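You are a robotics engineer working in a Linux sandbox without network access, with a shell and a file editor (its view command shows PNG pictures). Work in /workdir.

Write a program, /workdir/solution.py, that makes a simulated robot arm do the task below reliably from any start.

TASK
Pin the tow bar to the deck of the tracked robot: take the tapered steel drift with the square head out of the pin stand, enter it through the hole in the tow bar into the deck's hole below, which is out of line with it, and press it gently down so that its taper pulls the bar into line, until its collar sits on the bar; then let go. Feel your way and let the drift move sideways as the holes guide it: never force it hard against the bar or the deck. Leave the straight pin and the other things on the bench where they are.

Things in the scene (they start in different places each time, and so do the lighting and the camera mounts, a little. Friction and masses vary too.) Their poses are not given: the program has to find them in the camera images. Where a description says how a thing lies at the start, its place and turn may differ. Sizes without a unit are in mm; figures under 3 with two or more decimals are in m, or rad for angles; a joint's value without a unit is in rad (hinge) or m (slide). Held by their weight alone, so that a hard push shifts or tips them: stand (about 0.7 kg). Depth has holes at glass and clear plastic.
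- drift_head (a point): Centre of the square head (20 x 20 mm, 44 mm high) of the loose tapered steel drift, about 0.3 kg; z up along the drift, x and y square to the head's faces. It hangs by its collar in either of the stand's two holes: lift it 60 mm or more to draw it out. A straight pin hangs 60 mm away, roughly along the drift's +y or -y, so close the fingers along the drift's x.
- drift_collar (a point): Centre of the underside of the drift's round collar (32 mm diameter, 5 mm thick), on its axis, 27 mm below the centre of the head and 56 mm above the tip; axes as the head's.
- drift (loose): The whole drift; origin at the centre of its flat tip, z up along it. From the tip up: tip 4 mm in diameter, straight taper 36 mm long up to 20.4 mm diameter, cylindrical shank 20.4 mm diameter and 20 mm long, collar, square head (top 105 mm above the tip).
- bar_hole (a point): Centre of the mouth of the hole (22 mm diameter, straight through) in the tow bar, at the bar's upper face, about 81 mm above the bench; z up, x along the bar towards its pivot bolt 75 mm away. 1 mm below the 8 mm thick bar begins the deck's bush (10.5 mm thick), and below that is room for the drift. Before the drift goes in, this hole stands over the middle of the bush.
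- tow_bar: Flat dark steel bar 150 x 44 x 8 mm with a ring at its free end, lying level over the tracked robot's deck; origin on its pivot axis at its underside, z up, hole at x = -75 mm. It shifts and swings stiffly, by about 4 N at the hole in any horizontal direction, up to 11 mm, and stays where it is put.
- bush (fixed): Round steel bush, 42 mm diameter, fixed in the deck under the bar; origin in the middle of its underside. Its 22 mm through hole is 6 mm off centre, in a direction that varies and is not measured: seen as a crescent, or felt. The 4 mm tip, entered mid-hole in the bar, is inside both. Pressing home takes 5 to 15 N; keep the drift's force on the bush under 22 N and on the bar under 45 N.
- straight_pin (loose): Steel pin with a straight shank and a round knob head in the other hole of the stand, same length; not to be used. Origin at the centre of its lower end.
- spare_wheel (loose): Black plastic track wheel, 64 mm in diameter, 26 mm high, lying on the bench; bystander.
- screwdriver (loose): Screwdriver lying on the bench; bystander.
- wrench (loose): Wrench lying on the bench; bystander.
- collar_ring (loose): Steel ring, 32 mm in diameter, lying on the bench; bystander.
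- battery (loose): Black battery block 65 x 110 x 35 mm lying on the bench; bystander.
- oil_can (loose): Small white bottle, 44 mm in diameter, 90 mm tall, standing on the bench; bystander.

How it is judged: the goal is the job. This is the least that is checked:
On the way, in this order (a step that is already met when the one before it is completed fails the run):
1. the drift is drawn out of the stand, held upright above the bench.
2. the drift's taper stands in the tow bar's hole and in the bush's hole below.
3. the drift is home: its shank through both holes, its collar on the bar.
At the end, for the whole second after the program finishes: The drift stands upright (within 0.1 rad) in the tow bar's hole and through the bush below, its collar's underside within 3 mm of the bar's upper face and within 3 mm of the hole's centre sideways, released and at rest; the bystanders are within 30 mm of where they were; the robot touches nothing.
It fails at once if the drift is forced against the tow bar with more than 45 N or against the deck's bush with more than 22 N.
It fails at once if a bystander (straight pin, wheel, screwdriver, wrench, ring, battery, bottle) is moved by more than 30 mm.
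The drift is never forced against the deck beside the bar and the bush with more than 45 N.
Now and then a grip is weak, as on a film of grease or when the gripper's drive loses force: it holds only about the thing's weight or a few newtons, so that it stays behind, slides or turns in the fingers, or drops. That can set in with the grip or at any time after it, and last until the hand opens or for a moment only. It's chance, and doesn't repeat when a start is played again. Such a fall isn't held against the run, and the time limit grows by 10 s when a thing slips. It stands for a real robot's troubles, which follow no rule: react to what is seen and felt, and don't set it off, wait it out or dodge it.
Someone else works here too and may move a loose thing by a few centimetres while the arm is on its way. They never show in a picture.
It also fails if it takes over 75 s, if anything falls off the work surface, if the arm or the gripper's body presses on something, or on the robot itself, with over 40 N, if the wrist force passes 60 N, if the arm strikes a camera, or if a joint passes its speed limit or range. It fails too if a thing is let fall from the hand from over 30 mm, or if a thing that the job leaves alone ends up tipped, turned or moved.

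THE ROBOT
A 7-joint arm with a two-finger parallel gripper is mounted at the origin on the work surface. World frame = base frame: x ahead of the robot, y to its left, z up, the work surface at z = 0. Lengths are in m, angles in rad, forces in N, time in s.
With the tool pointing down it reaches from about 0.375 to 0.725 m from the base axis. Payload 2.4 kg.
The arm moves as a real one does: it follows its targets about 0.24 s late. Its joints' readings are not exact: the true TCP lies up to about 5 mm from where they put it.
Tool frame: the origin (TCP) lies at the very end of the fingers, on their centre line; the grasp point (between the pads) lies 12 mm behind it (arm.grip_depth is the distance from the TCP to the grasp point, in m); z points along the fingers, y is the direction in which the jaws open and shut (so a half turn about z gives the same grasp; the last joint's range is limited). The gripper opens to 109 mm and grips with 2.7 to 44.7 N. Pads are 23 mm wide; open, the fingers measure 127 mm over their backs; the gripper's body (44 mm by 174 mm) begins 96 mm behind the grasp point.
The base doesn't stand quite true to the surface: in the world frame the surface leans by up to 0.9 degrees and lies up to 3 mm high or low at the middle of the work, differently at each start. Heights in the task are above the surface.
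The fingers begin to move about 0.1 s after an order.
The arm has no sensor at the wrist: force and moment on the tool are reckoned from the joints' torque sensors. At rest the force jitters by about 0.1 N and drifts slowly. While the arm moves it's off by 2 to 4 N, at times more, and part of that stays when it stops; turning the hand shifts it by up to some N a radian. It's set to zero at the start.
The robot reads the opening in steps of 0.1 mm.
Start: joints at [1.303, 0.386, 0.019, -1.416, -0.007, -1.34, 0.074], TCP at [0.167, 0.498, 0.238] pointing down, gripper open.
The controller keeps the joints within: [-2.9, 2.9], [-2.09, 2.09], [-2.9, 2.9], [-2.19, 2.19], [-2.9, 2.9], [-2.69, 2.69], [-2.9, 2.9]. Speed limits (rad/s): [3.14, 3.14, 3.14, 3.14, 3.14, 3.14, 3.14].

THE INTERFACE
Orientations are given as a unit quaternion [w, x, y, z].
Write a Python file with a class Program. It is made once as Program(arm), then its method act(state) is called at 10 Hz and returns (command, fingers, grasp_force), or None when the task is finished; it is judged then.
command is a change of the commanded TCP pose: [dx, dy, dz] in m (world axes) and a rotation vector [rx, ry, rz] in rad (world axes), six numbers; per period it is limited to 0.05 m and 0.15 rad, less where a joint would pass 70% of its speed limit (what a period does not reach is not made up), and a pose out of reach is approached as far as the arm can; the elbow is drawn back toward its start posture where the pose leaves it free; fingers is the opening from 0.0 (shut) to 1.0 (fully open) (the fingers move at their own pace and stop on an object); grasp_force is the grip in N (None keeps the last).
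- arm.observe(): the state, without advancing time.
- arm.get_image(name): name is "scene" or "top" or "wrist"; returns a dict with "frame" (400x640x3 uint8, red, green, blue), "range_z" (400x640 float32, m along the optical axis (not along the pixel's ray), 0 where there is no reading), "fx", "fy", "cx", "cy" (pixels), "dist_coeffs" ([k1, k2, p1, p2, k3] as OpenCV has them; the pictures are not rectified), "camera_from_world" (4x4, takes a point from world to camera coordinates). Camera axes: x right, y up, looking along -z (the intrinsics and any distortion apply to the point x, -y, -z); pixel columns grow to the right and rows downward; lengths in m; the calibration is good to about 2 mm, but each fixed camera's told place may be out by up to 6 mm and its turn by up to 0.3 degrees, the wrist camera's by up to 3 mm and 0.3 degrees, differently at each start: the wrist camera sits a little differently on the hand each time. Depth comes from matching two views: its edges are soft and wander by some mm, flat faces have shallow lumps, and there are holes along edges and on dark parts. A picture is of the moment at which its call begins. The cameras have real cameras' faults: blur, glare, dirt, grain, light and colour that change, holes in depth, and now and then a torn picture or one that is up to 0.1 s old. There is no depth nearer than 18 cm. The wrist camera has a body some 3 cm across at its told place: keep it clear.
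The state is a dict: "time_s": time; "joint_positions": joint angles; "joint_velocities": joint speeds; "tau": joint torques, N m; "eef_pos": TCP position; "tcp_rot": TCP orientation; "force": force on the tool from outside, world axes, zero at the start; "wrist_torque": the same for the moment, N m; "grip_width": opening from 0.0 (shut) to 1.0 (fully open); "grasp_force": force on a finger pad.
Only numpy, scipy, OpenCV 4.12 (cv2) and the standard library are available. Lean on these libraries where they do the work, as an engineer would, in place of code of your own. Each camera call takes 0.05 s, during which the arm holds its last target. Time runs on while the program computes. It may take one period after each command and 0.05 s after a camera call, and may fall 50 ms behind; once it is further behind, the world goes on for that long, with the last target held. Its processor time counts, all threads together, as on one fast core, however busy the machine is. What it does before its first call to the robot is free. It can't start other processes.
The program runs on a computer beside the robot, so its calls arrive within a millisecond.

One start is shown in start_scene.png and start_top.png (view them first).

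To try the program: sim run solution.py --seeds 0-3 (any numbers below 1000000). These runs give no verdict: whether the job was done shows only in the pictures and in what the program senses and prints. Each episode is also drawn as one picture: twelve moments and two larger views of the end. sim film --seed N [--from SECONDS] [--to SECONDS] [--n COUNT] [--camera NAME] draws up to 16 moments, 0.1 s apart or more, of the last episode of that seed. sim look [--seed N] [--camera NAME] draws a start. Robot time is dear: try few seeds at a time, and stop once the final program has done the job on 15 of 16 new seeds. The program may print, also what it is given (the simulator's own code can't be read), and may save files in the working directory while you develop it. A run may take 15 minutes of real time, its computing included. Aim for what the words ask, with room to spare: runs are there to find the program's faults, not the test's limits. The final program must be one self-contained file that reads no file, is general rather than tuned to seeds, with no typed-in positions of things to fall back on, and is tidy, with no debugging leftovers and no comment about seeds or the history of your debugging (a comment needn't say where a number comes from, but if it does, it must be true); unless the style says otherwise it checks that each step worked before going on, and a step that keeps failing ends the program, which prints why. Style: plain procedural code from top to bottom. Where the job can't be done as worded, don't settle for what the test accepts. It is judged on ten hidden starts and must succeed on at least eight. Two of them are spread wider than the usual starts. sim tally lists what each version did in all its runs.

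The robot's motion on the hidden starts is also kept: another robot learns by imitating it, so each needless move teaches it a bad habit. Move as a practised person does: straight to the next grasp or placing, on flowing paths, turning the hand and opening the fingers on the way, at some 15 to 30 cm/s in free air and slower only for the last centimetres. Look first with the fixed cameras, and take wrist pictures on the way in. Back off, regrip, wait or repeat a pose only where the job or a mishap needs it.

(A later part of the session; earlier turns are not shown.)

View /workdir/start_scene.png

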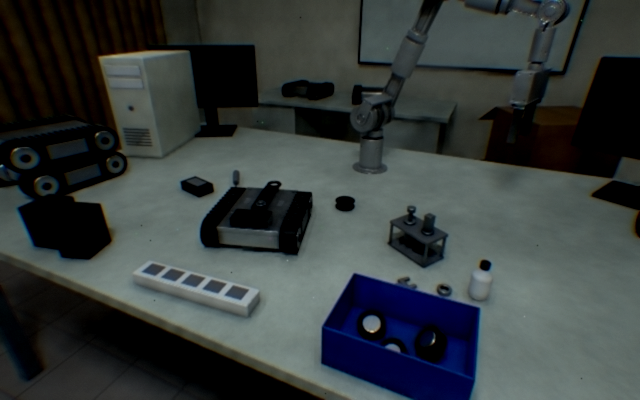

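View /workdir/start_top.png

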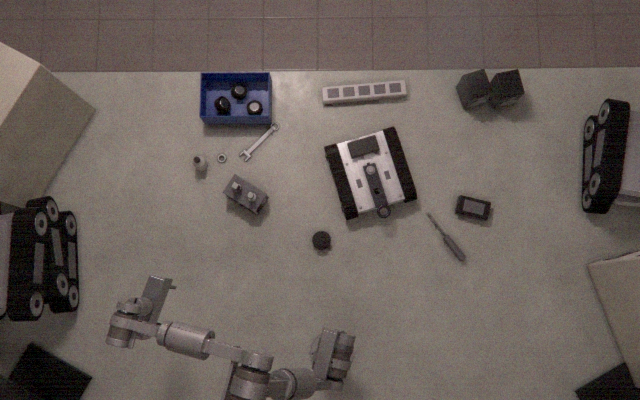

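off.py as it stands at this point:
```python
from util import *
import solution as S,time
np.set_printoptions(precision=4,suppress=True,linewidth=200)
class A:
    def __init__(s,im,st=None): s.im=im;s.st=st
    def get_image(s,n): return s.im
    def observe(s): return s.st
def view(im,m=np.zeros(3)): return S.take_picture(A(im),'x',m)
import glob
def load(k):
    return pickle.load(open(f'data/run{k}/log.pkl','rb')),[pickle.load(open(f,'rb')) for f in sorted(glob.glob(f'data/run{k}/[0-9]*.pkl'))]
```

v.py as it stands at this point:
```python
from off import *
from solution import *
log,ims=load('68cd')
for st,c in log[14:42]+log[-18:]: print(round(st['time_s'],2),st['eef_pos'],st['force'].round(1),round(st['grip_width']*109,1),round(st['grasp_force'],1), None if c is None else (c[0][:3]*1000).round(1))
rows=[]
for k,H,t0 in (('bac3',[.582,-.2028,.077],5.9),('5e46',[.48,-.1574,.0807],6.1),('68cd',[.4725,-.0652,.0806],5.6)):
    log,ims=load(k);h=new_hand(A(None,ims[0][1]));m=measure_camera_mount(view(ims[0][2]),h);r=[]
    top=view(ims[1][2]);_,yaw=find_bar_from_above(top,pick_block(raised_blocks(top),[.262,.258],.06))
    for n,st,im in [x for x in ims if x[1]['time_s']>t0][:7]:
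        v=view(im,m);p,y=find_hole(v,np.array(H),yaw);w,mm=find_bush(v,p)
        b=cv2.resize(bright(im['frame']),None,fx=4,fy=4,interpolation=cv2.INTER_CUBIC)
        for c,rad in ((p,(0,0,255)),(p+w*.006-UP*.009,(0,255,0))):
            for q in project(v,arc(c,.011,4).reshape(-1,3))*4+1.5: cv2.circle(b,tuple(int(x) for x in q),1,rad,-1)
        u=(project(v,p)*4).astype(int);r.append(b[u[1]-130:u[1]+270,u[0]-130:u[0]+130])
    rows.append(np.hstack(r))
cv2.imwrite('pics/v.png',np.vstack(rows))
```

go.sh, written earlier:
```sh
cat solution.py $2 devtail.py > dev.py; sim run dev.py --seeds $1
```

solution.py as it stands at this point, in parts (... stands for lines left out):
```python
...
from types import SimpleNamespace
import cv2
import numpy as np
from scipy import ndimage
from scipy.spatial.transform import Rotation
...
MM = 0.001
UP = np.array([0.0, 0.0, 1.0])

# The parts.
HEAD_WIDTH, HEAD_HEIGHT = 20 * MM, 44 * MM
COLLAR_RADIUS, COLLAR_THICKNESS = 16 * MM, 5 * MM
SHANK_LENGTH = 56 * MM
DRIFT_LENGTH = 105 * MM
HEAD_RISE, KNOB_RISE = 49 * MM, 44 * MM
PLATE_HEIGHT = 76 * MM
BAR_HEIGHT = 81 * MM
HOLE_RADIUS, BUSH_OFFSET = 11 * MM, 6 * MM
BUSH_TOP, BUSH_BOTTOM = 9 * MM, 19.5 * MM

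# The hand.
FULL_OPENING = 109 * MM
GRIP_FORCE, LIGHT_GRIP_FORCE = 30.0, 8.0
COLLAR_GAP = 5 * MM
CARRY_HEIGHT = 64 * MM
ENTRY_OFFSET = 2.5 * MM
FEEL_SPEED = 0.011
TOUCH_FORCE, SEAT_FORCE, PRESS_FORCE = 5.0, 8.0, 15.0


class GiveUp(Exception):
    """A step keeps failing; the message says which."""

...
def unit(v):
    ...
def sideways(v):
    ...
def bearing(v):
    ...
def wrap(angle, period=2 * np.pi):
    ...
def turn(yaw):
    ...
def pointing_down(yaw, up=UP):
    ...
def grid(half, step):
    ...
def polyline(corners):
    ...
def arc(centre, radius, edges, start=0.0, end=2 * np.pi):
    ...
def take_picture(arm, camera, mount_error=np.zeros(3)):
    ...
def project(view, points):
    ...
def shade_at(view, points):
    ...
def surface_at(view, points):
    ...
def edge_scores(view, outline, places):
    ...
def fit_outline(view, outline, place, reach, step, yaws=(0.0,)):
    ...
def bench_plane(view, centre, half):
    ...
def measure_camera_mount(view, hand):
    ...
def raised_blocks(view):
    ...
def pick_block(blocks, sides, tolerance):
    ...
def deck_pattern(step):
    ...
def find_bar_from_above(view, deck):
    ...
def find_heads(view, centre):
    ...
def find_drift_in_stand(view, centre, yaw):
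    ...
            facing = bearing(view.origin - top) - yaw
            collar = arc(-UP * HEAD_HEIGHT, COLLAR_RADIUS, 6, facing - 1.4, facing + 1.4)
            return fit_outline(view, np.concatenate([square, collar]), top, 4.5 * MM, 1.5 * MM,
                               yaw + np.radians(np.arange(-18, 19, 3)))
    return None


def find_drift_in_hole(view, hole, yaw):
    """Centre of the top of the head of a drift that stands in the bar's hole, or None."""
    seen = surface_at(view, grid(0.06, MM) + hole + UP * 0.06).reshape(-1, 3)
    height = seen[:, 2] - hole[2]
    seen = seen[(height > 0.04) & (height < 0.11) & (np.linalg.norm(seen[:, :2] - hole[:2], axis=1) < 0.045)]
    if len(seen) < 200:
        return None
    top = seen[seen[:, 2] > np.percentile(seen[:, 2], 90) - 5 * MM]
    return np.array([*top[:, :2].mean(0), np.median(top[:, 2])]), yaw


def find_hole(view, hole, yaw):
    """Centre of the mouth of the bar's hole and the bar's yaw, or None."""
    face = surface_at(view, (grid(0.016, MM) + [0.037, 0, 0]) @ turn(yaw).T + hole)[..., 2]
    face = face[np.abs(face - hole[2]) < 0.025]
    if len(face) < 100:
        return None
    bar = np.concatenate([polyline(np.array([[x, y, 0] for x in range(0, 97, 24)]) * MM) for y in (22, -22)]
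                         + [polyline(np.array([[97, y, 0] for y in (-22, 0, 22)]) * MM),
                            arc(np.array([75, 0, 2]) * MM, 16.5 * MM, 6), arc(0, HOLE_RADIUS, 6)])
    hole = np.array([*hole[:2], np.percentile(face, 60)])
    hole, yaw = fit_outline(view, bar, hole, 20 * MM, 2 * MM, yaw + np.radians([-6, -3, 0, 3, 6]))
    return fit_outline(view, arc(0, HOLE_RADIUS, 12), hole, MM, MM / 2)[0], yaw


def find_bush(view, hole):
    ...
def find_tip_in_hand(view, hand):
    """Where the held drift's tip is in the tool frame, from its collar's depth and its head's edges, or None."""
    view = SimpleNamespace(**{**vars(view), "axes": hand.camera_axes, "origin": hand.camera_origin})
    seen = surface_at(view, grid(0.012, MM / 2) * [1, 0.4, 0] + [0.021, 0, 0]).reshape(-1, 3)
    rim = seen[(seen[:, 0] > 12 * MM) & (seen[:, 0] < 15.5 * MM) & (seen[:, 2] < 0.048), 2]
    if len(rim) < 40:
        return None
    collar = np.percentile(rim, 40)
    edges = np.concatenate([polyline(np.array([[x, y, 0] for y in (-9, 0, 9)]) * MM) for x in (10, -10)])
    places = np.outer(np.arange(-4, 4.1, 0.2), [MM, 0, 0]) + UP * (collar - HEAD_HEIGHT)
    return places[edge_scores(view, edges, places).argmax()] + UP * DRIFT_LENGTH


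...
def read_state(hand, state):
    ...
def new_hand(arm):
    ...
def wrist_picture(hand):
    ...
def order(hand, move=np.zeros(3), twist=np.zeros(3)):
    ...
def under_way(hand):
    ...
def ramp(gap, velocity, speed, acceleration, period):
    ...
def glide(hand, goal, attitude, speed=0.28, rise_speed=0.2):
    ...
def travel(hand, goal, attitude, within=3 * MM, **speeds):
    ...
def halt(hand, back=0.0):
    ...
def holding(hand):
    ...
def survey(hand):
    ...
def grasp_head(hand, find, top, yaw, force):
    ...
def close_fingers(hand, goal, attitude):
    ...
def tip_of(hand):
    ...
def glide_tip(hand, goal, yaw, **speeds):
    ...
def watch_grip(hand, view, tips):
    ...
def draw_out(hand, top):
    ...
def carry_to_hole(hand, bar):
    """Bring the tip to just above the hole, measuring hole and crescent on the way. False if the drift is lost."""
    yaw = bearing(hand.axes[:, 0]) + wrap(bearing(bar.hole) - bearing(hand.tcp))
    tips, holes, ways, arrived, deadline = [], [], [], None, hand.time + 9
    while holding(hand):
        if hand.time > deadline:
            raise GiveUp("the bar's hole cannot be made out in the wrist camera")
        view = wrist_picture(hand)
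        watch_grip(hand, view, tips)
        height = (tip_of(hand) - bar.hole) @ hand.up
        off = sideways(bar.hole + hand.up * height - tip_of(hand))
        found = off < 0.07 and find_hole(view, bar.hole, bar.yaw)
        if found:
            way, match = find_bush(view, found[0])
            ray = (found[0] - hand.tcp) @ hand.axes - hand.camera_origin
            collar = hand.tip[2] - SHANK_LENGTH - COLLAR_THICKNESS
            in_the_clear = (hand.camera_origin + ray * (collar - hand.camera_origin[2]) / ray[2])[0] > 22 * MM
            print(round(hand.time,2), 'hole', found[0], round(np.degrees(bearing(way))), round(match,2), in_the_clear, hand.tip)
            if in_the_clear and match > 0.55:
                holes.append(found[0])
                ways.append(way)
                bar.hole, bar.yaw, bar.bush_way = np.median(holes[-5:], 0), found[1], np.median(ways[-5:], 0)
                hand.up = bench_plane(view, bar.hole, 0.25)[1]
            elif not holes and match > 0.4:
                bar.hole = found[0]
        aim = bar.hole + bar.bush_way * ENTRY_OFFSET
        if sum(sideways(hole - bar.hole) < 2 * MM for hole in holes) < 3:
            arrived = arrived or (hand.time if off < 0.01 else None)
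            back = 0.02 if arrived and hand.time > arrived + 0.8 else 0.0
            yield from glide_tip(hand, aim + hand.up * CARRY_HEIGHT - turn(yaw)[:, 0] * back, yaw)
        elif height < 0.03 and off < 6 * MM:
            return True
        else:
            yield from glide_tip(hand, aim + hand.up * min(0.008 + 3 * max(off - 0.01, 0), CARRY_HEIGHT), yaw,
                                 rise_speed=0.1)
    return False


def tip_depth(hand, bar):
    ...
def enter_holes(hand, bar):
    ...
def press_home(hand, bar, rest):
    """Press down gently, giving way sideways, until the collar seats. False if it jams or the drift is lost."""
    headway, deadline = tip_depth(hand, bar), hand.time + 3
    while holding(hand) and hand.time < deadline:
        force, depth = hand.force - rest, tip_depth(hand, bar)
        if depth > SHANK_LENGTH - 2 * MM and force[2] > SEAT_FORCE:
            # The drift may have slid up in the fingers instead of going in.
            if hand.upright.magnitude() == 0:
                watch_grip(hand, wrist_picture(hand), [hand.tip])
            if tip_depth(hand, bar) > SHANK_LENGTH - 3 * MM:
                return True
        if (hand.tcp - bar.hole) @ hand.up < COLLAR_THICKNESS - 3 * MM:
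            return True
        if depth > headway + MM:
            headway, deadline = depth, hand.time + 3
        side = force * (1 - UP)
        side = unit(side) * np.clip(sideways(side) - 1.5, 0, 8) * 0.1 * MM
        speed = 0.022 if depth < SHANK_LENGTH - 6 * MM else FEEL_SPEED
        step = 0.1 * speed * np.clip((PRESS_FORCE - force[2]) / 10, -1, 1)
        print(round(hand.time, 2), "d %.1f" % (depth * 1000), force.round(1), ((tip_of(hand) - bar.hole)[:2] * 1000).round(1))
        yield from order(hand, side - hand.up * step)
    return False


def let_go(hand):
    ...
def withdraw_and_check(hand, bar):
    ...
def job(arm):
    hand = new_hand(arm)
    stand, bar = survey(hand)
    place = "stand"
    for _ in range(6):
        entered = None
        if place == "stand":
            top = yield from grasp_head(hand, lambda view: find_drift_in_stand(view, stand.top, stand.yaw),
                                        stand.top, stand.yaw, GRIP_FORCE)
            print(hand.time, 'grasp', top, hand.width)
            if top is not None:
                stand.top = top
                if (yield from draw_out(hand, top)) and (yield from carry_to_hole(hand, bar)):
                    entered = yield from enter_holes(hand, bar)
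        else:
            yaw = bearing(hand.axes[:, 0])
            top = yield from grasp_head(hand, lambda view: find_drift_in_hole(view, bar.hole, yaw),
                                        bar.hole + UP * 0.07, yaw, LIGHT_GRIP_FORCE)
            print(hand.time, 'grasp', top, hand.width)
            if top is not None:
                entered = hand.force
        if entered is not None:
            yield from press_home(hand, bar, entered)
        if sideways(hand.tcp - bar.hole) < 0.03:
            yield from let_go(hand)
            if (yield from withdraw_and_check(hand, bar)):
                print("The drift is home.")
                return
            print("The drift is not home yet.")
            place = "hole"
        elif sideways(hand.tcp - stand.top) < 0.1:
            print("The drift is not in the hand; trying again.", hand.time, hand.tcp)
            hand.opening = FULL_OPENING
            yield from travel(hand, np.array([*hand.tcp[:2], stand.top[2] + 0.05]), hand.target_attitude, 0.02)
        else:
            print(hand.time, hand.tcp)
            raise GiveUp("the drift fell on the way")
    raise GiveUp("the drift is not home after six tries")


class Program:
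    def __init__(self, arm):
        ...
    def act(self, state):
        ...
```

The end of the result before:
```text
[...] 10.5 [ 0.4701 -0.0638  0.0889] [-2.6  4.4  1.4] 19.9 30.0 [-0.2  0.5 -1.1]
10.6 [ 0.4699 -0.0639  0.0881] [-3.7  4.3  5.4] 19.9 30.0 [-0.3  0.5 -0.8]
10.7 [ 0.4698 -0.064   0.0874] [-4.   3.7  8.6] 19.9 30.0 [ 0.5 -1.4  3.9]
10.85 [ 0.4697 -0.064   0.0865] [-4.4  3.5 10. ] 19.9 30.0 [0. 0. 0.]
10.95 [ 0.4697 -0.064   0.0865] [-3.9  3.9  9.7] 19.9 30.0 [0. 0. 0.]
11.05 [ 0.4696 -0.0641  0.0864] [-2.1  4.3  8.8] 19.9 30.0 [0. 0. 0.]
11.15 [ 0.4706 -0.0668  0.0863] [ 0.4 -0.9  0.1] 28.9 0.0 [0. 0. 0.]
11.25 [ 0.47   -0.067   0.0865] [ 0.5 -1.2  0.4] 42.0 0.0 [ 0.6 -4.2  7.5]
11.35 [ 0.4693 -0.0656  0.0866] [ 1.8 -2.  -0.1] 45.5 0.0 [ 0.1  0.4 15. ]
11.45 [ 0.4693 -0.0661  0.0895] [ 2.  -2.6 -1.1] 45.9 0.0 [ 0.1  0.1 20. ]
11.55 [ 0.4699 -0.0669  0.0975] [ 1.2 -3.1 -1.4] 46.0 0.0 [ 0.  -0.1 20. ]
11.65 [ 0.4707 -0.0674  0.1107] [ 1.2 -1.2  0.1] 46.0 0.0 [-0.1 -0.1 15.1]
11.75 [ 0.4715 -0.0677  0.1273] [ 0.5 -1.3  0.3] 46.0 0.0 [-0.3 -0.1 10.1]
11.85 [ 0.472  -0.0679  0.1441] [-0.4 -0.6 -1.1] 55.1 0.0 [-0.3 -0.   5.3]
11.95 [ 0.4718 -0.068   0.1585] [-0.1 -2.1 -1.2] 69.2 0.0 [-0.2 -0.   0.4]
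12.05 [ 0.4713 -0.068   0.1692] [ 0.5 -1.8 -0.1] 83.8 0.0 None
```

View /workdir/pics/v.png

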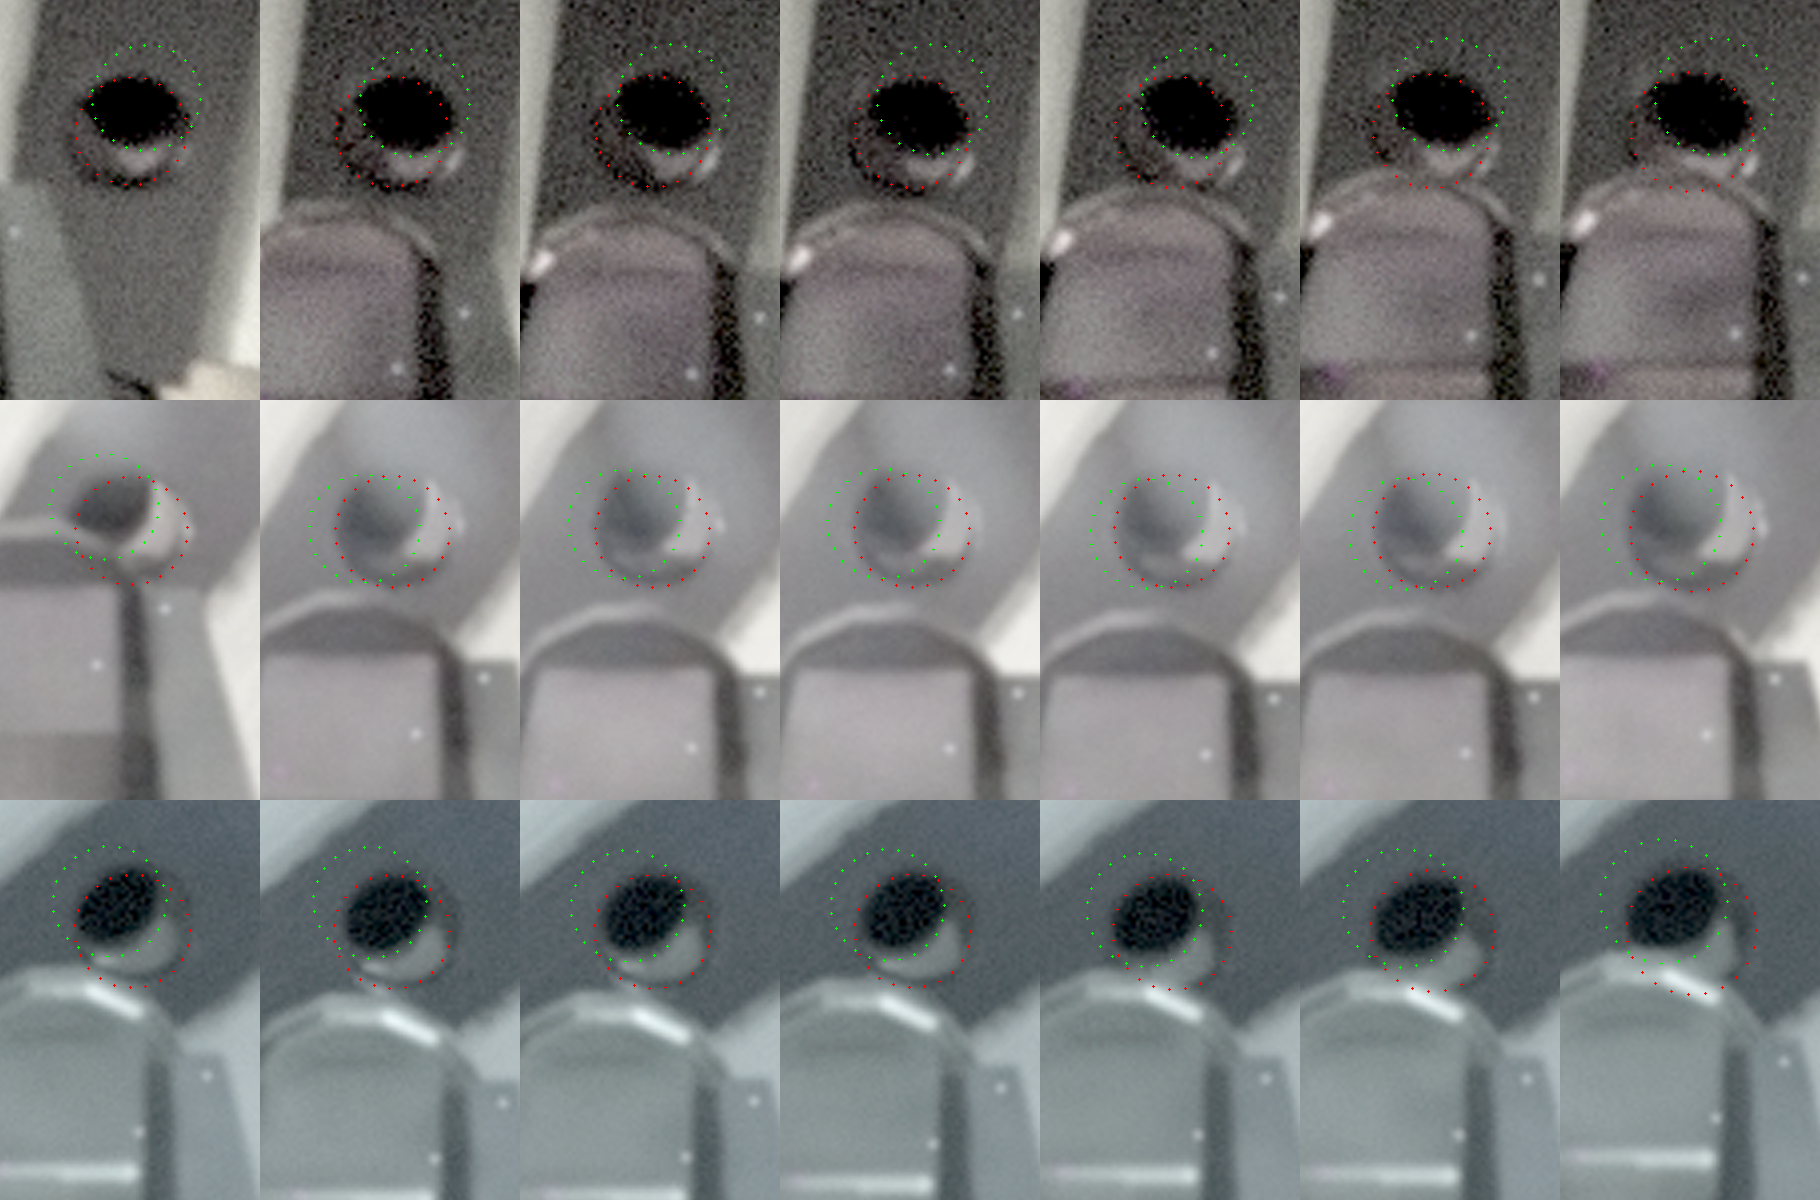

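```bash
cd /workdir; python3 - <<'E'
s=open('solution.py').read()
def rep(a,b):
    global s
    assert s.count(a)==1,(a,s.count(a));s=s.replace(a,b)
rep("""    rim = seen[(seen[:, 0] > 12 * MM) & (seen[:, 0] < 15.5 * MM) & (seen[:, 2] < 0.048), 2]""","""    rim = seen[(np.abs(seen[:, 0] - hand.tip[0] - 13.5 * MM) < 1.5 * MM) & (seen[:, 2] < 0.048), 2]""")
rep("grid(0.012, MM / 2) * [1, 0.4, 0] + [0.021, 0, 0]","grid(0.014, MM / 2) * [1, 0.35, 0] + [0.021, 0, 0]")
rep("""            if in_the_clear and match > 0.55:
                holes.append(found[0])
                ways.append(way)""","""            if in_the_clear and match > (0.2 if backed_off else 0.5):
                holes.append(found[0])
                ways.append(way * (match > 0.5))""")
rep("""            arrived = arrived or (hand.time if off < 0.01 else None)
            back = 0.02 if arrived and hand.time > arrived + 0.8 else 0.0
            yield from glide_tip(hand, aim + hand.up * CARRY_HEIGHT - turn(yaw)[:, 0] * back, yaw)""","""            arrived = arrived or (hand.time if off < 0.01 else None)
            yield from glide_tip(hand, aim + hand.up * CARRY_HEIGHT - turn(yaw)[:, 0] * 0.02 * backed_off, yaw)""")
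rep("""        found = off < 0.07 and""","""        backed_off = arrived is not None and hand.time > arrived + 1.0
        found = off < 0.07 and""")
rep("""        speed = 0.022 if""","""        if 32 * MM < depth < 45 * MM:
            side += bar.bush_way * TAPER * max(depth - before, 0)
        before = depth
        speed = 0.022 if""")
rep("""    headway, deadline = tip_depth(hand, bar), hand.time + 3
""","""    headway = before = tip_depth(hand, bar)
    deadline = hand.time + 3
""")
rep("DRIFT_LENGTH = 105 * MM\n","DRIFT_LENGTH = 105 * MM\nTAPER = 8.2 / 36\n")
rep("""def find_drift_in_hole(view, hole, yaw):""","""def find_drift_in_hole(view, hole, yaw):""")
rep("""    seen = seen[(height > 0.04) & (height < 0.11) & (np.linalg.norm(seen[:, :2] - hole[:2], axis=1) < 0.045)]""","""    beyond_fingers = (view.origin - seen) @ view.axes[:, 2] > 0.197
    seen = seen[beyond_fingers & (height > 0.04) & (np.linalg.norm(seen[:, :2] - hole[:2], axis=1) < 0.045)]""")
rep("""            print(hand.time, hand.tcp)
            raise""","""            print(hand.time, hand.tcp)
            hand.opening = FULL_OPENING
            yield from travel(hand, np.array([*hand.tcp[:2], 0.3]) - hand.axes[:, 0] * 0.1, hand.target_attitude)
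            for n in ("wrist", "top", "scene"): take_picture(arm, n)
            raise""")
open('solution.py','w').write(s)
E
cat > inj_drop.py <<'E'

import os
_o=order;_st=dict(n=0,y=np.random.default_rng(int.from_bytes(os.urandom(3))).uniform(0.03,0.25))
def order(hand,*a):
    keep=hand.opening
    if _st['n']<4 and (_st['n'] or (hand.squeeze>10 and hand.tcp[2]>.19 and hand.tcp[1]<_st['y'])):
        if not _st['n']: print('INJECT drop',hand.time,hand.tcp)
        _st['n']+=1;hand.opening=.022 if _st['n']<3 else 0
        yield from _o(hand,*a);hand.opening=keep
    else: yield from _o(hand,*a)
E
cat > inj_hole.py <<'E'

import os
_o=order;_st=dict(n=0,z=np.random.default_rng(int.from_bytes(os.urandom(3))).uniform(0.13,0.17))
def order(hand,*a):
    keep=hand.opening
    if _st['n']<4 and (_st['n'] or (hand.squeeze>10 and hand.tcp[2]<_st['z'] and hand.tcp[1]<0.1)):
        if not _st['n']: print('INJECT drop',hand.time,hand.tcp)
        _st['n']+=1;hand.opening=.022 if _st['n']<3 else 0
        yield from _o(hand,*a);hand.opening=keep
    else: yield from _o(hand,*a)
E
bash go.sh 8-11 inj_drop.py > out.txt; grep -v " d [1-4]" out.txt;  bash go.sh 12-13 inj_hole.py > out.txt; grep -v " hole \[" out.txt
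```

```text
seed 8: ran (7.82 s, 0.07 s of it while the program computed)
  peaks (forces smoothed over 0.04 s; joint_speed as a share of its limit): {'wrist_N': 6.29, 'joint_speed': 0.21}
  printed:
    3.3167 grasp [0.445  0.2413 0.1192] 0.020104444444444442
    INJECT drop 4.5667 [0.4751 0.1792 0.2119]
    5.1667 [0.542  0.0279 0.2166]
    Stopped: the drift fell on the way
    saved run 9680 t 6.3667
seed 9: ran (8.1 s)
  peaks (forces smoothed over 0.04 s; joint_speed as a share of its limit): {'wrist_N': 10.03, 'joint_speed': 0.19}
  printed:
    3.6 grasp [0.4421 0.1864 0.1167] 0.019862222222222222
    INJECT drop 4.85 [0.4676 0.125  0.2107]
    5.45 [ 0.5223 -0.0294  0.2141]
    Stopped: the drift fell on the way
    saved run a44e t 6.65
seed 10: ran (9.0 s)
  peaks (forces smoothed over 0.04 s; joint_speed as a share of its limit): {'wrist_N': 4.22, 'joint_speed': 0.46}
  printed:
    3.85 grasp [0.5414 0.1883 0.1227] 0.019862222222222222
    INJECT drop 5.25 [0.5625 0.0832 0.208 ]
    5.85 [ 0.5896 -0.0807  0.208 ]
    Stopped: the drift fell on the way
    saved run 5ccf t 7.55
seed 11: ran (11.97 s, 0.07 s of it while the program computed)
  peaks (forces smoothed over 0.04 s; joint_speed as a share of its limit): {'wrist_N': 4.01, 'joint_speed': 0.46}
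  printed:
    3.525 grasp [0.4031 0.2248 0.1159] 0.019862222222222222
    INJECT drop 5.225 [0.4911 0.0553 0.2037]
    5.38 hole [ 0.545  -0.0377  0.0766] -170 0.65 False [0.0016 0.     0.0649]
    5.53 hole [ 0.5496 -0.0392  0.0766] -160 0.56 False [0.0016 0.     0.0649]
    5.67 hole [ 0.5421 -0.0409  0.0766] -20 0.82 True [0.0016 0.     0.0649]
    check None
    check None
    check None
    check None
    The drift is not home yet.
    9.475 grasp None 0.109
    9.475 [ 0.5333 -0.1003  0.2364]
    Stopped: the drift fell on the way
    saved run a8c8 t 10.525
seed 8 drawn, picture: /workdir/pics/film_25_8.png
seed 9 drawn, picture: /workdir/pics/film_25_9.png
seed 10 drawn, picture: /workdir/pics/film_25_10.png
seed 11 drawn, picture: /workdir/pics/film_25_11.png
4 run
seed 12: ran (24.45 s)
  peaks (forces smoothed over 0.04 s; joint_speed as a share of its limit): {'wrist_N': 8.36, 'joint_speed': 0.43}
  printed:
    3.95 grasp [0.5764 0.2086 0.1215] 0.019862222222222222
    INJECT drop 8.75 [ 0.5926 -0.1882  0.1401]
    The tip touched at a depth of 12 mm; trying beside it.
    The tip touched at a depth of 11 mm; trying beside it.
    The tip touched at a depth of 10 mm; trying beside it.
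    The tip touched at a depth of 9 mm; trying beside it.
    The tip touched at a depth of 12 mm; trying beside it.
    Stopped: the tip does not find its way into the bush's hole
    saved run bbf6 t 23.15
seed 13: ran (11.6 s)
  peaks (forces smoothed over 0.04 s; joint_speed as a share of its limit): {'wrist_N': 5.31, 'joint_speed': 0.44}
  printed:
    4.0 grasp [0.6251 0.1585 0.1202] 0.019983333333333336
    INJECT drop 8.75 [ 0.518  -0.2073  0.1345]
    check [0.0058 0.0001 0.0471]
    The drift is home.
    saved run cfb6 t 10.25
seed 12 drawn, picture: /workdir/pics/film_27_12.png
seed 13 drawn, picture: /workdir/pics/film_27_13.png
2 run
```

```bash
cd /workdir; cat > v.py <<'E'
from off import *
rows=[]
for k in ('9680','a44e','5ccf','a8c8'):
    log,ims=load(k);w,t,s=[x[2] for x in ims[-3:]]
    rows.append(np.hstack([bright(w['frame']),col(cloud(w)[...,2],-.005,.11),bright(cv2.resize(t['frame'][90:290,170:490],(640,400)))]))
cv2.imwrite('pics/v.png',np.vstack(rows))
E
python3 v.py; sim film --seed 12 --from 8.6 --to 11 --n 8 --camera wrist
```

View /workdir/pics/v.png

View /workdir/pics/film_27_12.png

```text
picture: /workdir/pics/part_0_12.png
```

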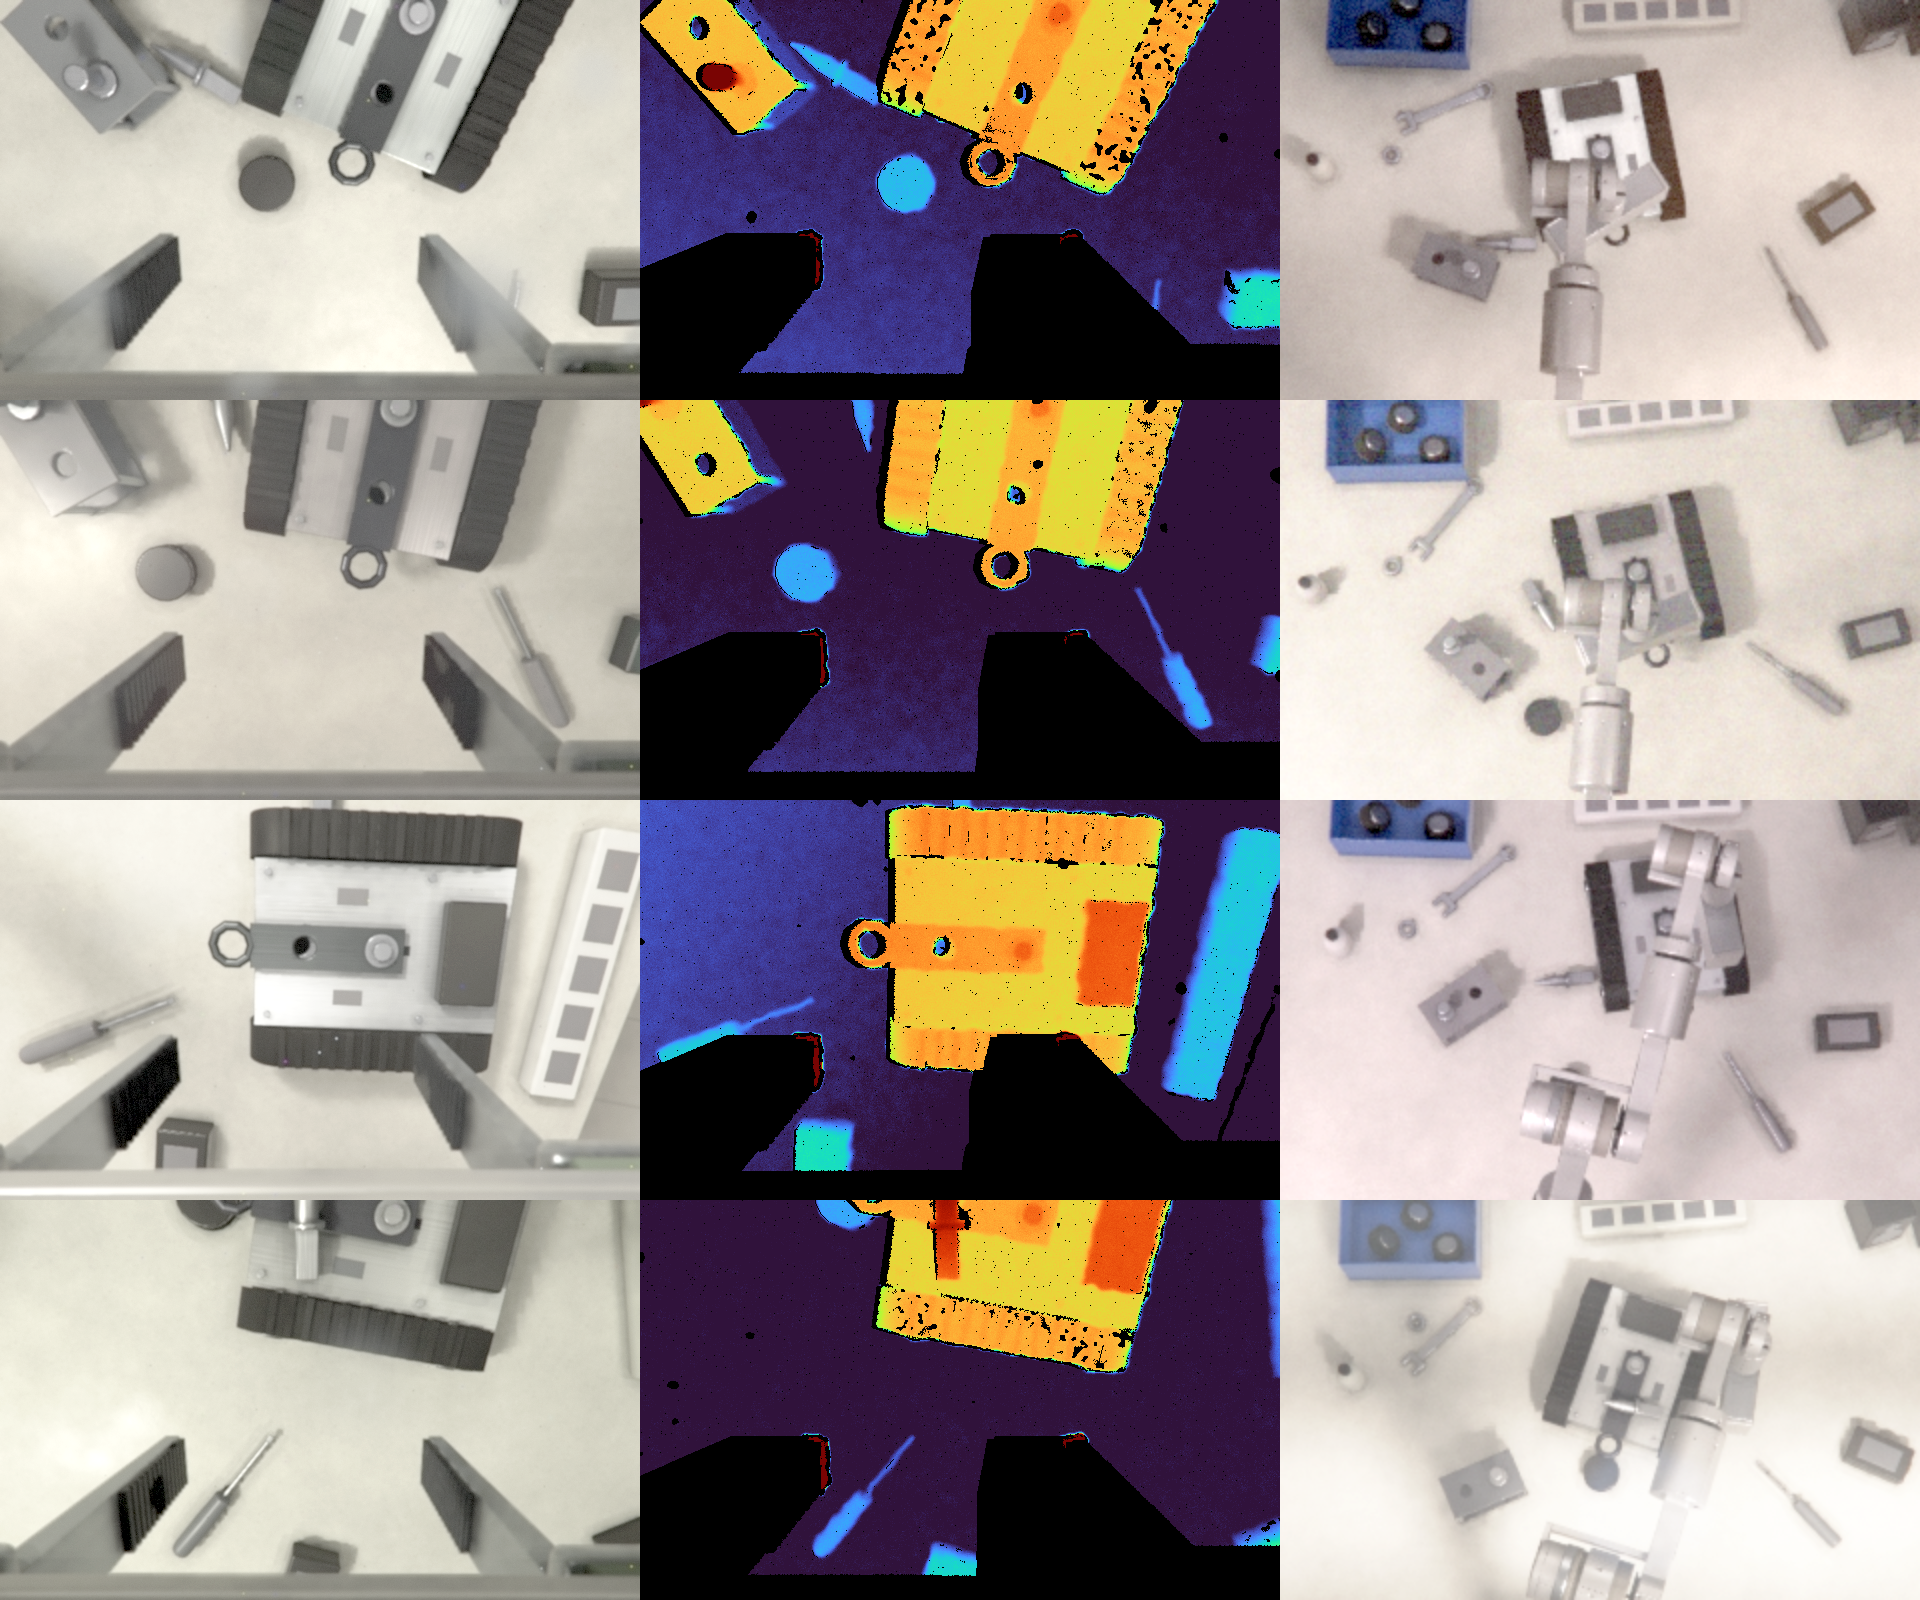

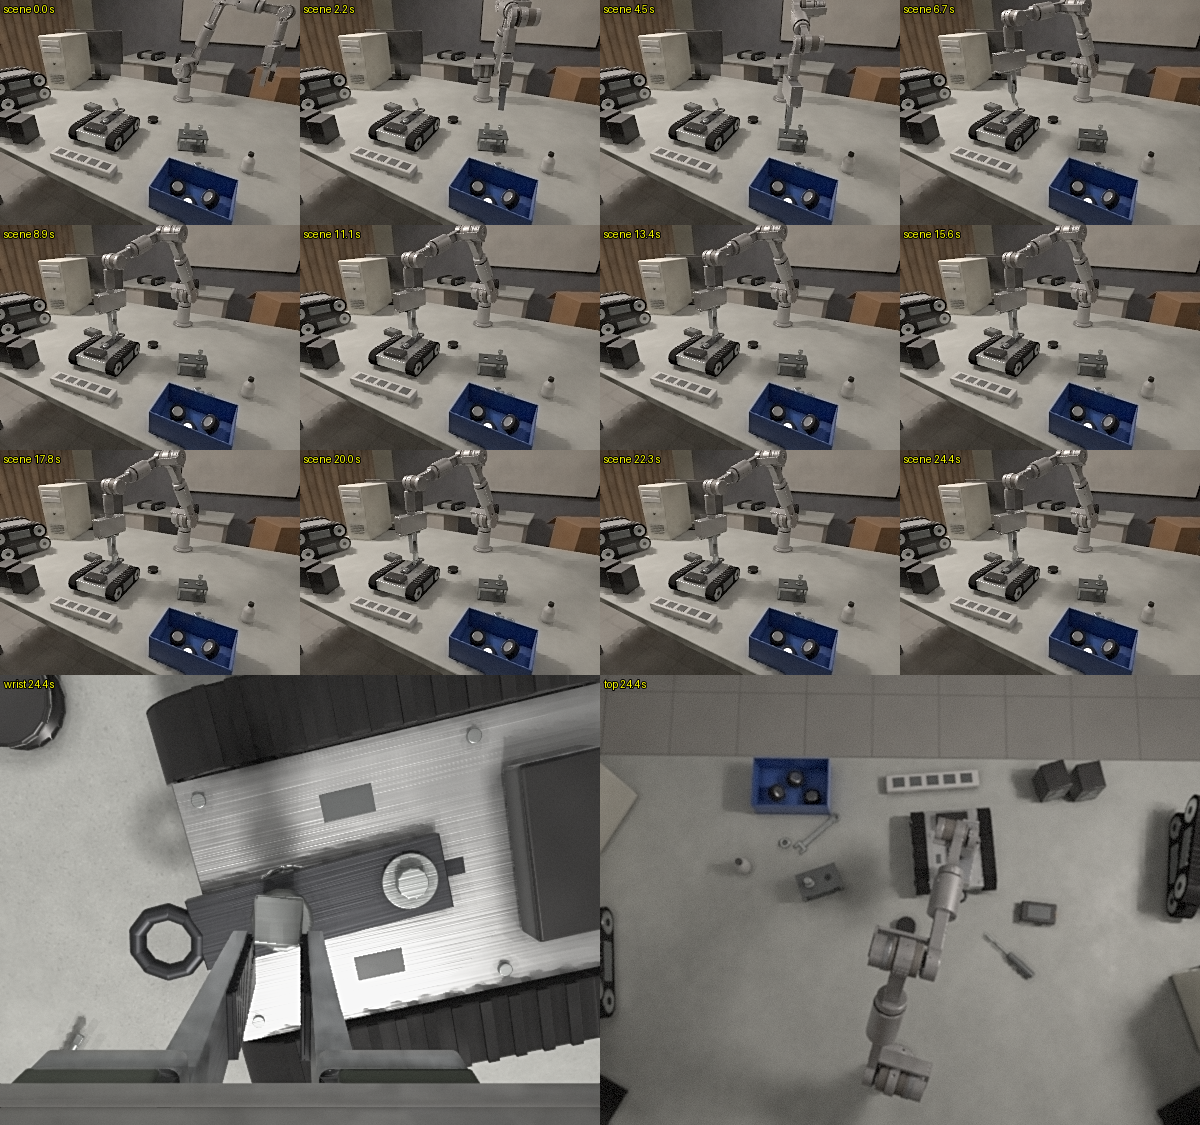

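```bash
cd /workdir; python3 - <<'E'
s=open('solution.py').read()
def rep(a,b):
    global s
    assert s.count(a)==1,(a,s.count(a));s=s.replace(a,b)
rep('''def find_hole(view''','''def lying_pattern(step, yaw):
    """Height of a lying drift over its support, about the centre of its head, its tip toward the yaw."""
    along, across = np.moveaxis((grid(0.1, step) @ turn(yaw))[..., :2] / MM, -1, 0)
    radius = np.interp(along, [-22, 21.9, 22, 27, 27.1, 47, 83], [11, 11, 16, 16, 11, 11, 3], left=0, right=0)
    return np.float32(np.abs(across) < radius), np.float32((np.abs(across) < 26) & (along > -30))


def find_lying_drift(view, centre, half):
    """Centre of the head of a drift lying near the centre and its direction from head to tip, or None."""
    step = 2 * MM
    points = grid(half + 0.1, step) + [centre[0], centre[1], 0]
    seen = surface_at(view, grid(half + 0.13, 1.2 * MM) + points[len(points) // 2, len(points) // 2]).reshape(-1, 3)
    cells = np.round((seen[:, :2] - points[0, 0, :2]) / step)
    keep = (cells >= 0).all(1) & (cells < len(points)).all(1) & (seen[:, 2] < 0.135)
    height = np.full(points.shape[:2], -1.0, np.float32)
    np.maximum.at(height, tuple(cells[keep].astype(int).T), seen[keep, 2])
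    height = height[tuple(ndimage.distance_transform_edt(height < -0.5, return_distances=False, return_indices=True))]
    ridges = cv2.morphologyEx(cv2.medianBlur(height, 3), cv2.MORPH_TOPHAT,
                              cv2.getStructuringElement(cv2.MORPH_ELLIPSE, (19, 19)))
    ridges = np.clip(ridges / (14 * MM), 0, 1).astype(np.float32)
    best, yaw = 0.0, 0.0
    for trials in (np.arange(0, 360, 10), np.arange(-6, 7, 1.5)):
        for trial in yaw + np.radians(trials):
            shape, window = lying_pattern(step, trial)
            common = cv2.matchTemplate(ridges, shape, cv2.TM_CCORR)
            overlap = common / (shape.sum() + cv2.matchTemplate(ridges, window, cv2.TM_CCORR) - common)
            if overlap.max() > best:
                best, yaw = overlap.max(), trial
                head = points[50:-50, 50:-50].reshape(-1, 3)[overlap.argmax()]
    print("lying", best)
    if best < LYING_MATCH:
        return None
    along, across, _ = ((seen - head) @ turn(yaw)).T
    head_top, shank_top = (seen[(np.abs(along - at) < 7 * MM) & (np.abs(across) < 4 * MM), 2] for at in (0, 37 * MM))
    if min(len(head_top), len(shank_top)) < 5:
        return None
    pitch = (np.median(shank_top) - np.median(head_top)) / (37 * MM)
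    return head + UP * (np.median(head_top) - HEAD_WIDTH / 2), unit(turn(yaw)[:, 0] + UP * pitch)


def find_hole(view''')
rep("FEEL_SPEED = ","LYING_MATCH = 0.3\nFEEL_SPEED = ")
open('solution.py','w').write(s)
E
cat > v.py <<'E'
from off import *
from solution import *
rows=[]
for k,c in (('9680',[.5,.12]),('a44e',[.52,.1]),('5ccf',[.55,0]),('a8c8',[.54,-.04]),('a8c8',[.45,-.25]),('a44e',[.45,-.2]),('5ccf',[.45,-.2])):
    log,ims=load(k);w=ims[-3][2];v=view(w);t=time.process_time();f=find_lying_drift(v,c,.16);print(k,f,time.process_time()-t)
    b=bright(w['frame'])
    if f: cv2.line(b,*[tuple(int(x) for x in project(v,f[0]+f[1]*s)) for s in(0,.083)],(0,0,255))
    rows.append(b)
rows.append(rows[0]*0)
cv2.imwrite('pics/v.png',np.hstack([np.vstack(rows[:4]),np.vstack(rows[4:])]))
E
OMP_NUM_THREADS=1 python3 v.py
```

View /workdir/pics/v.png

```text
lying 0.74560213
9680 (array([0.474 , 0.106 , 0.0099]), array([-0.026 ,  0.9945,  0.1011])) 0.6294306130000001
lying 0.5195242
a44e None 0.29767843100000024
lying 0.4105722
5ccf (array([ 0.506 , -0.16  ,  0.0696]), array([ 0.172 , -0.4052, -0.8979])) 0.2838612939999998
lying 0.67390645
a8c8 (array([ 0.532 , -0.086 ,  0.0827]), array([0.1171, 0.954 , 0.2758])) 0.2948363880000002
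lying 0.6424255
a8c8 (array([ 0.364 , -0.362 ,  0.0088]), array([-0.7489, -0.6626,  0.0044])) 0.32002292100000007
lying 0.48133236
a44e (array([ 0.42  , -0.36  ,  0.0068]), array([-0.5421, -0.8347,  0.0969])) 0.29867592499999995
lying 0.41522306
5ccf (array([ 0.516 , -0.18  ,  0.0695]), array([-0.1964,  0.3854, -0.9016])) 0.285233592
```

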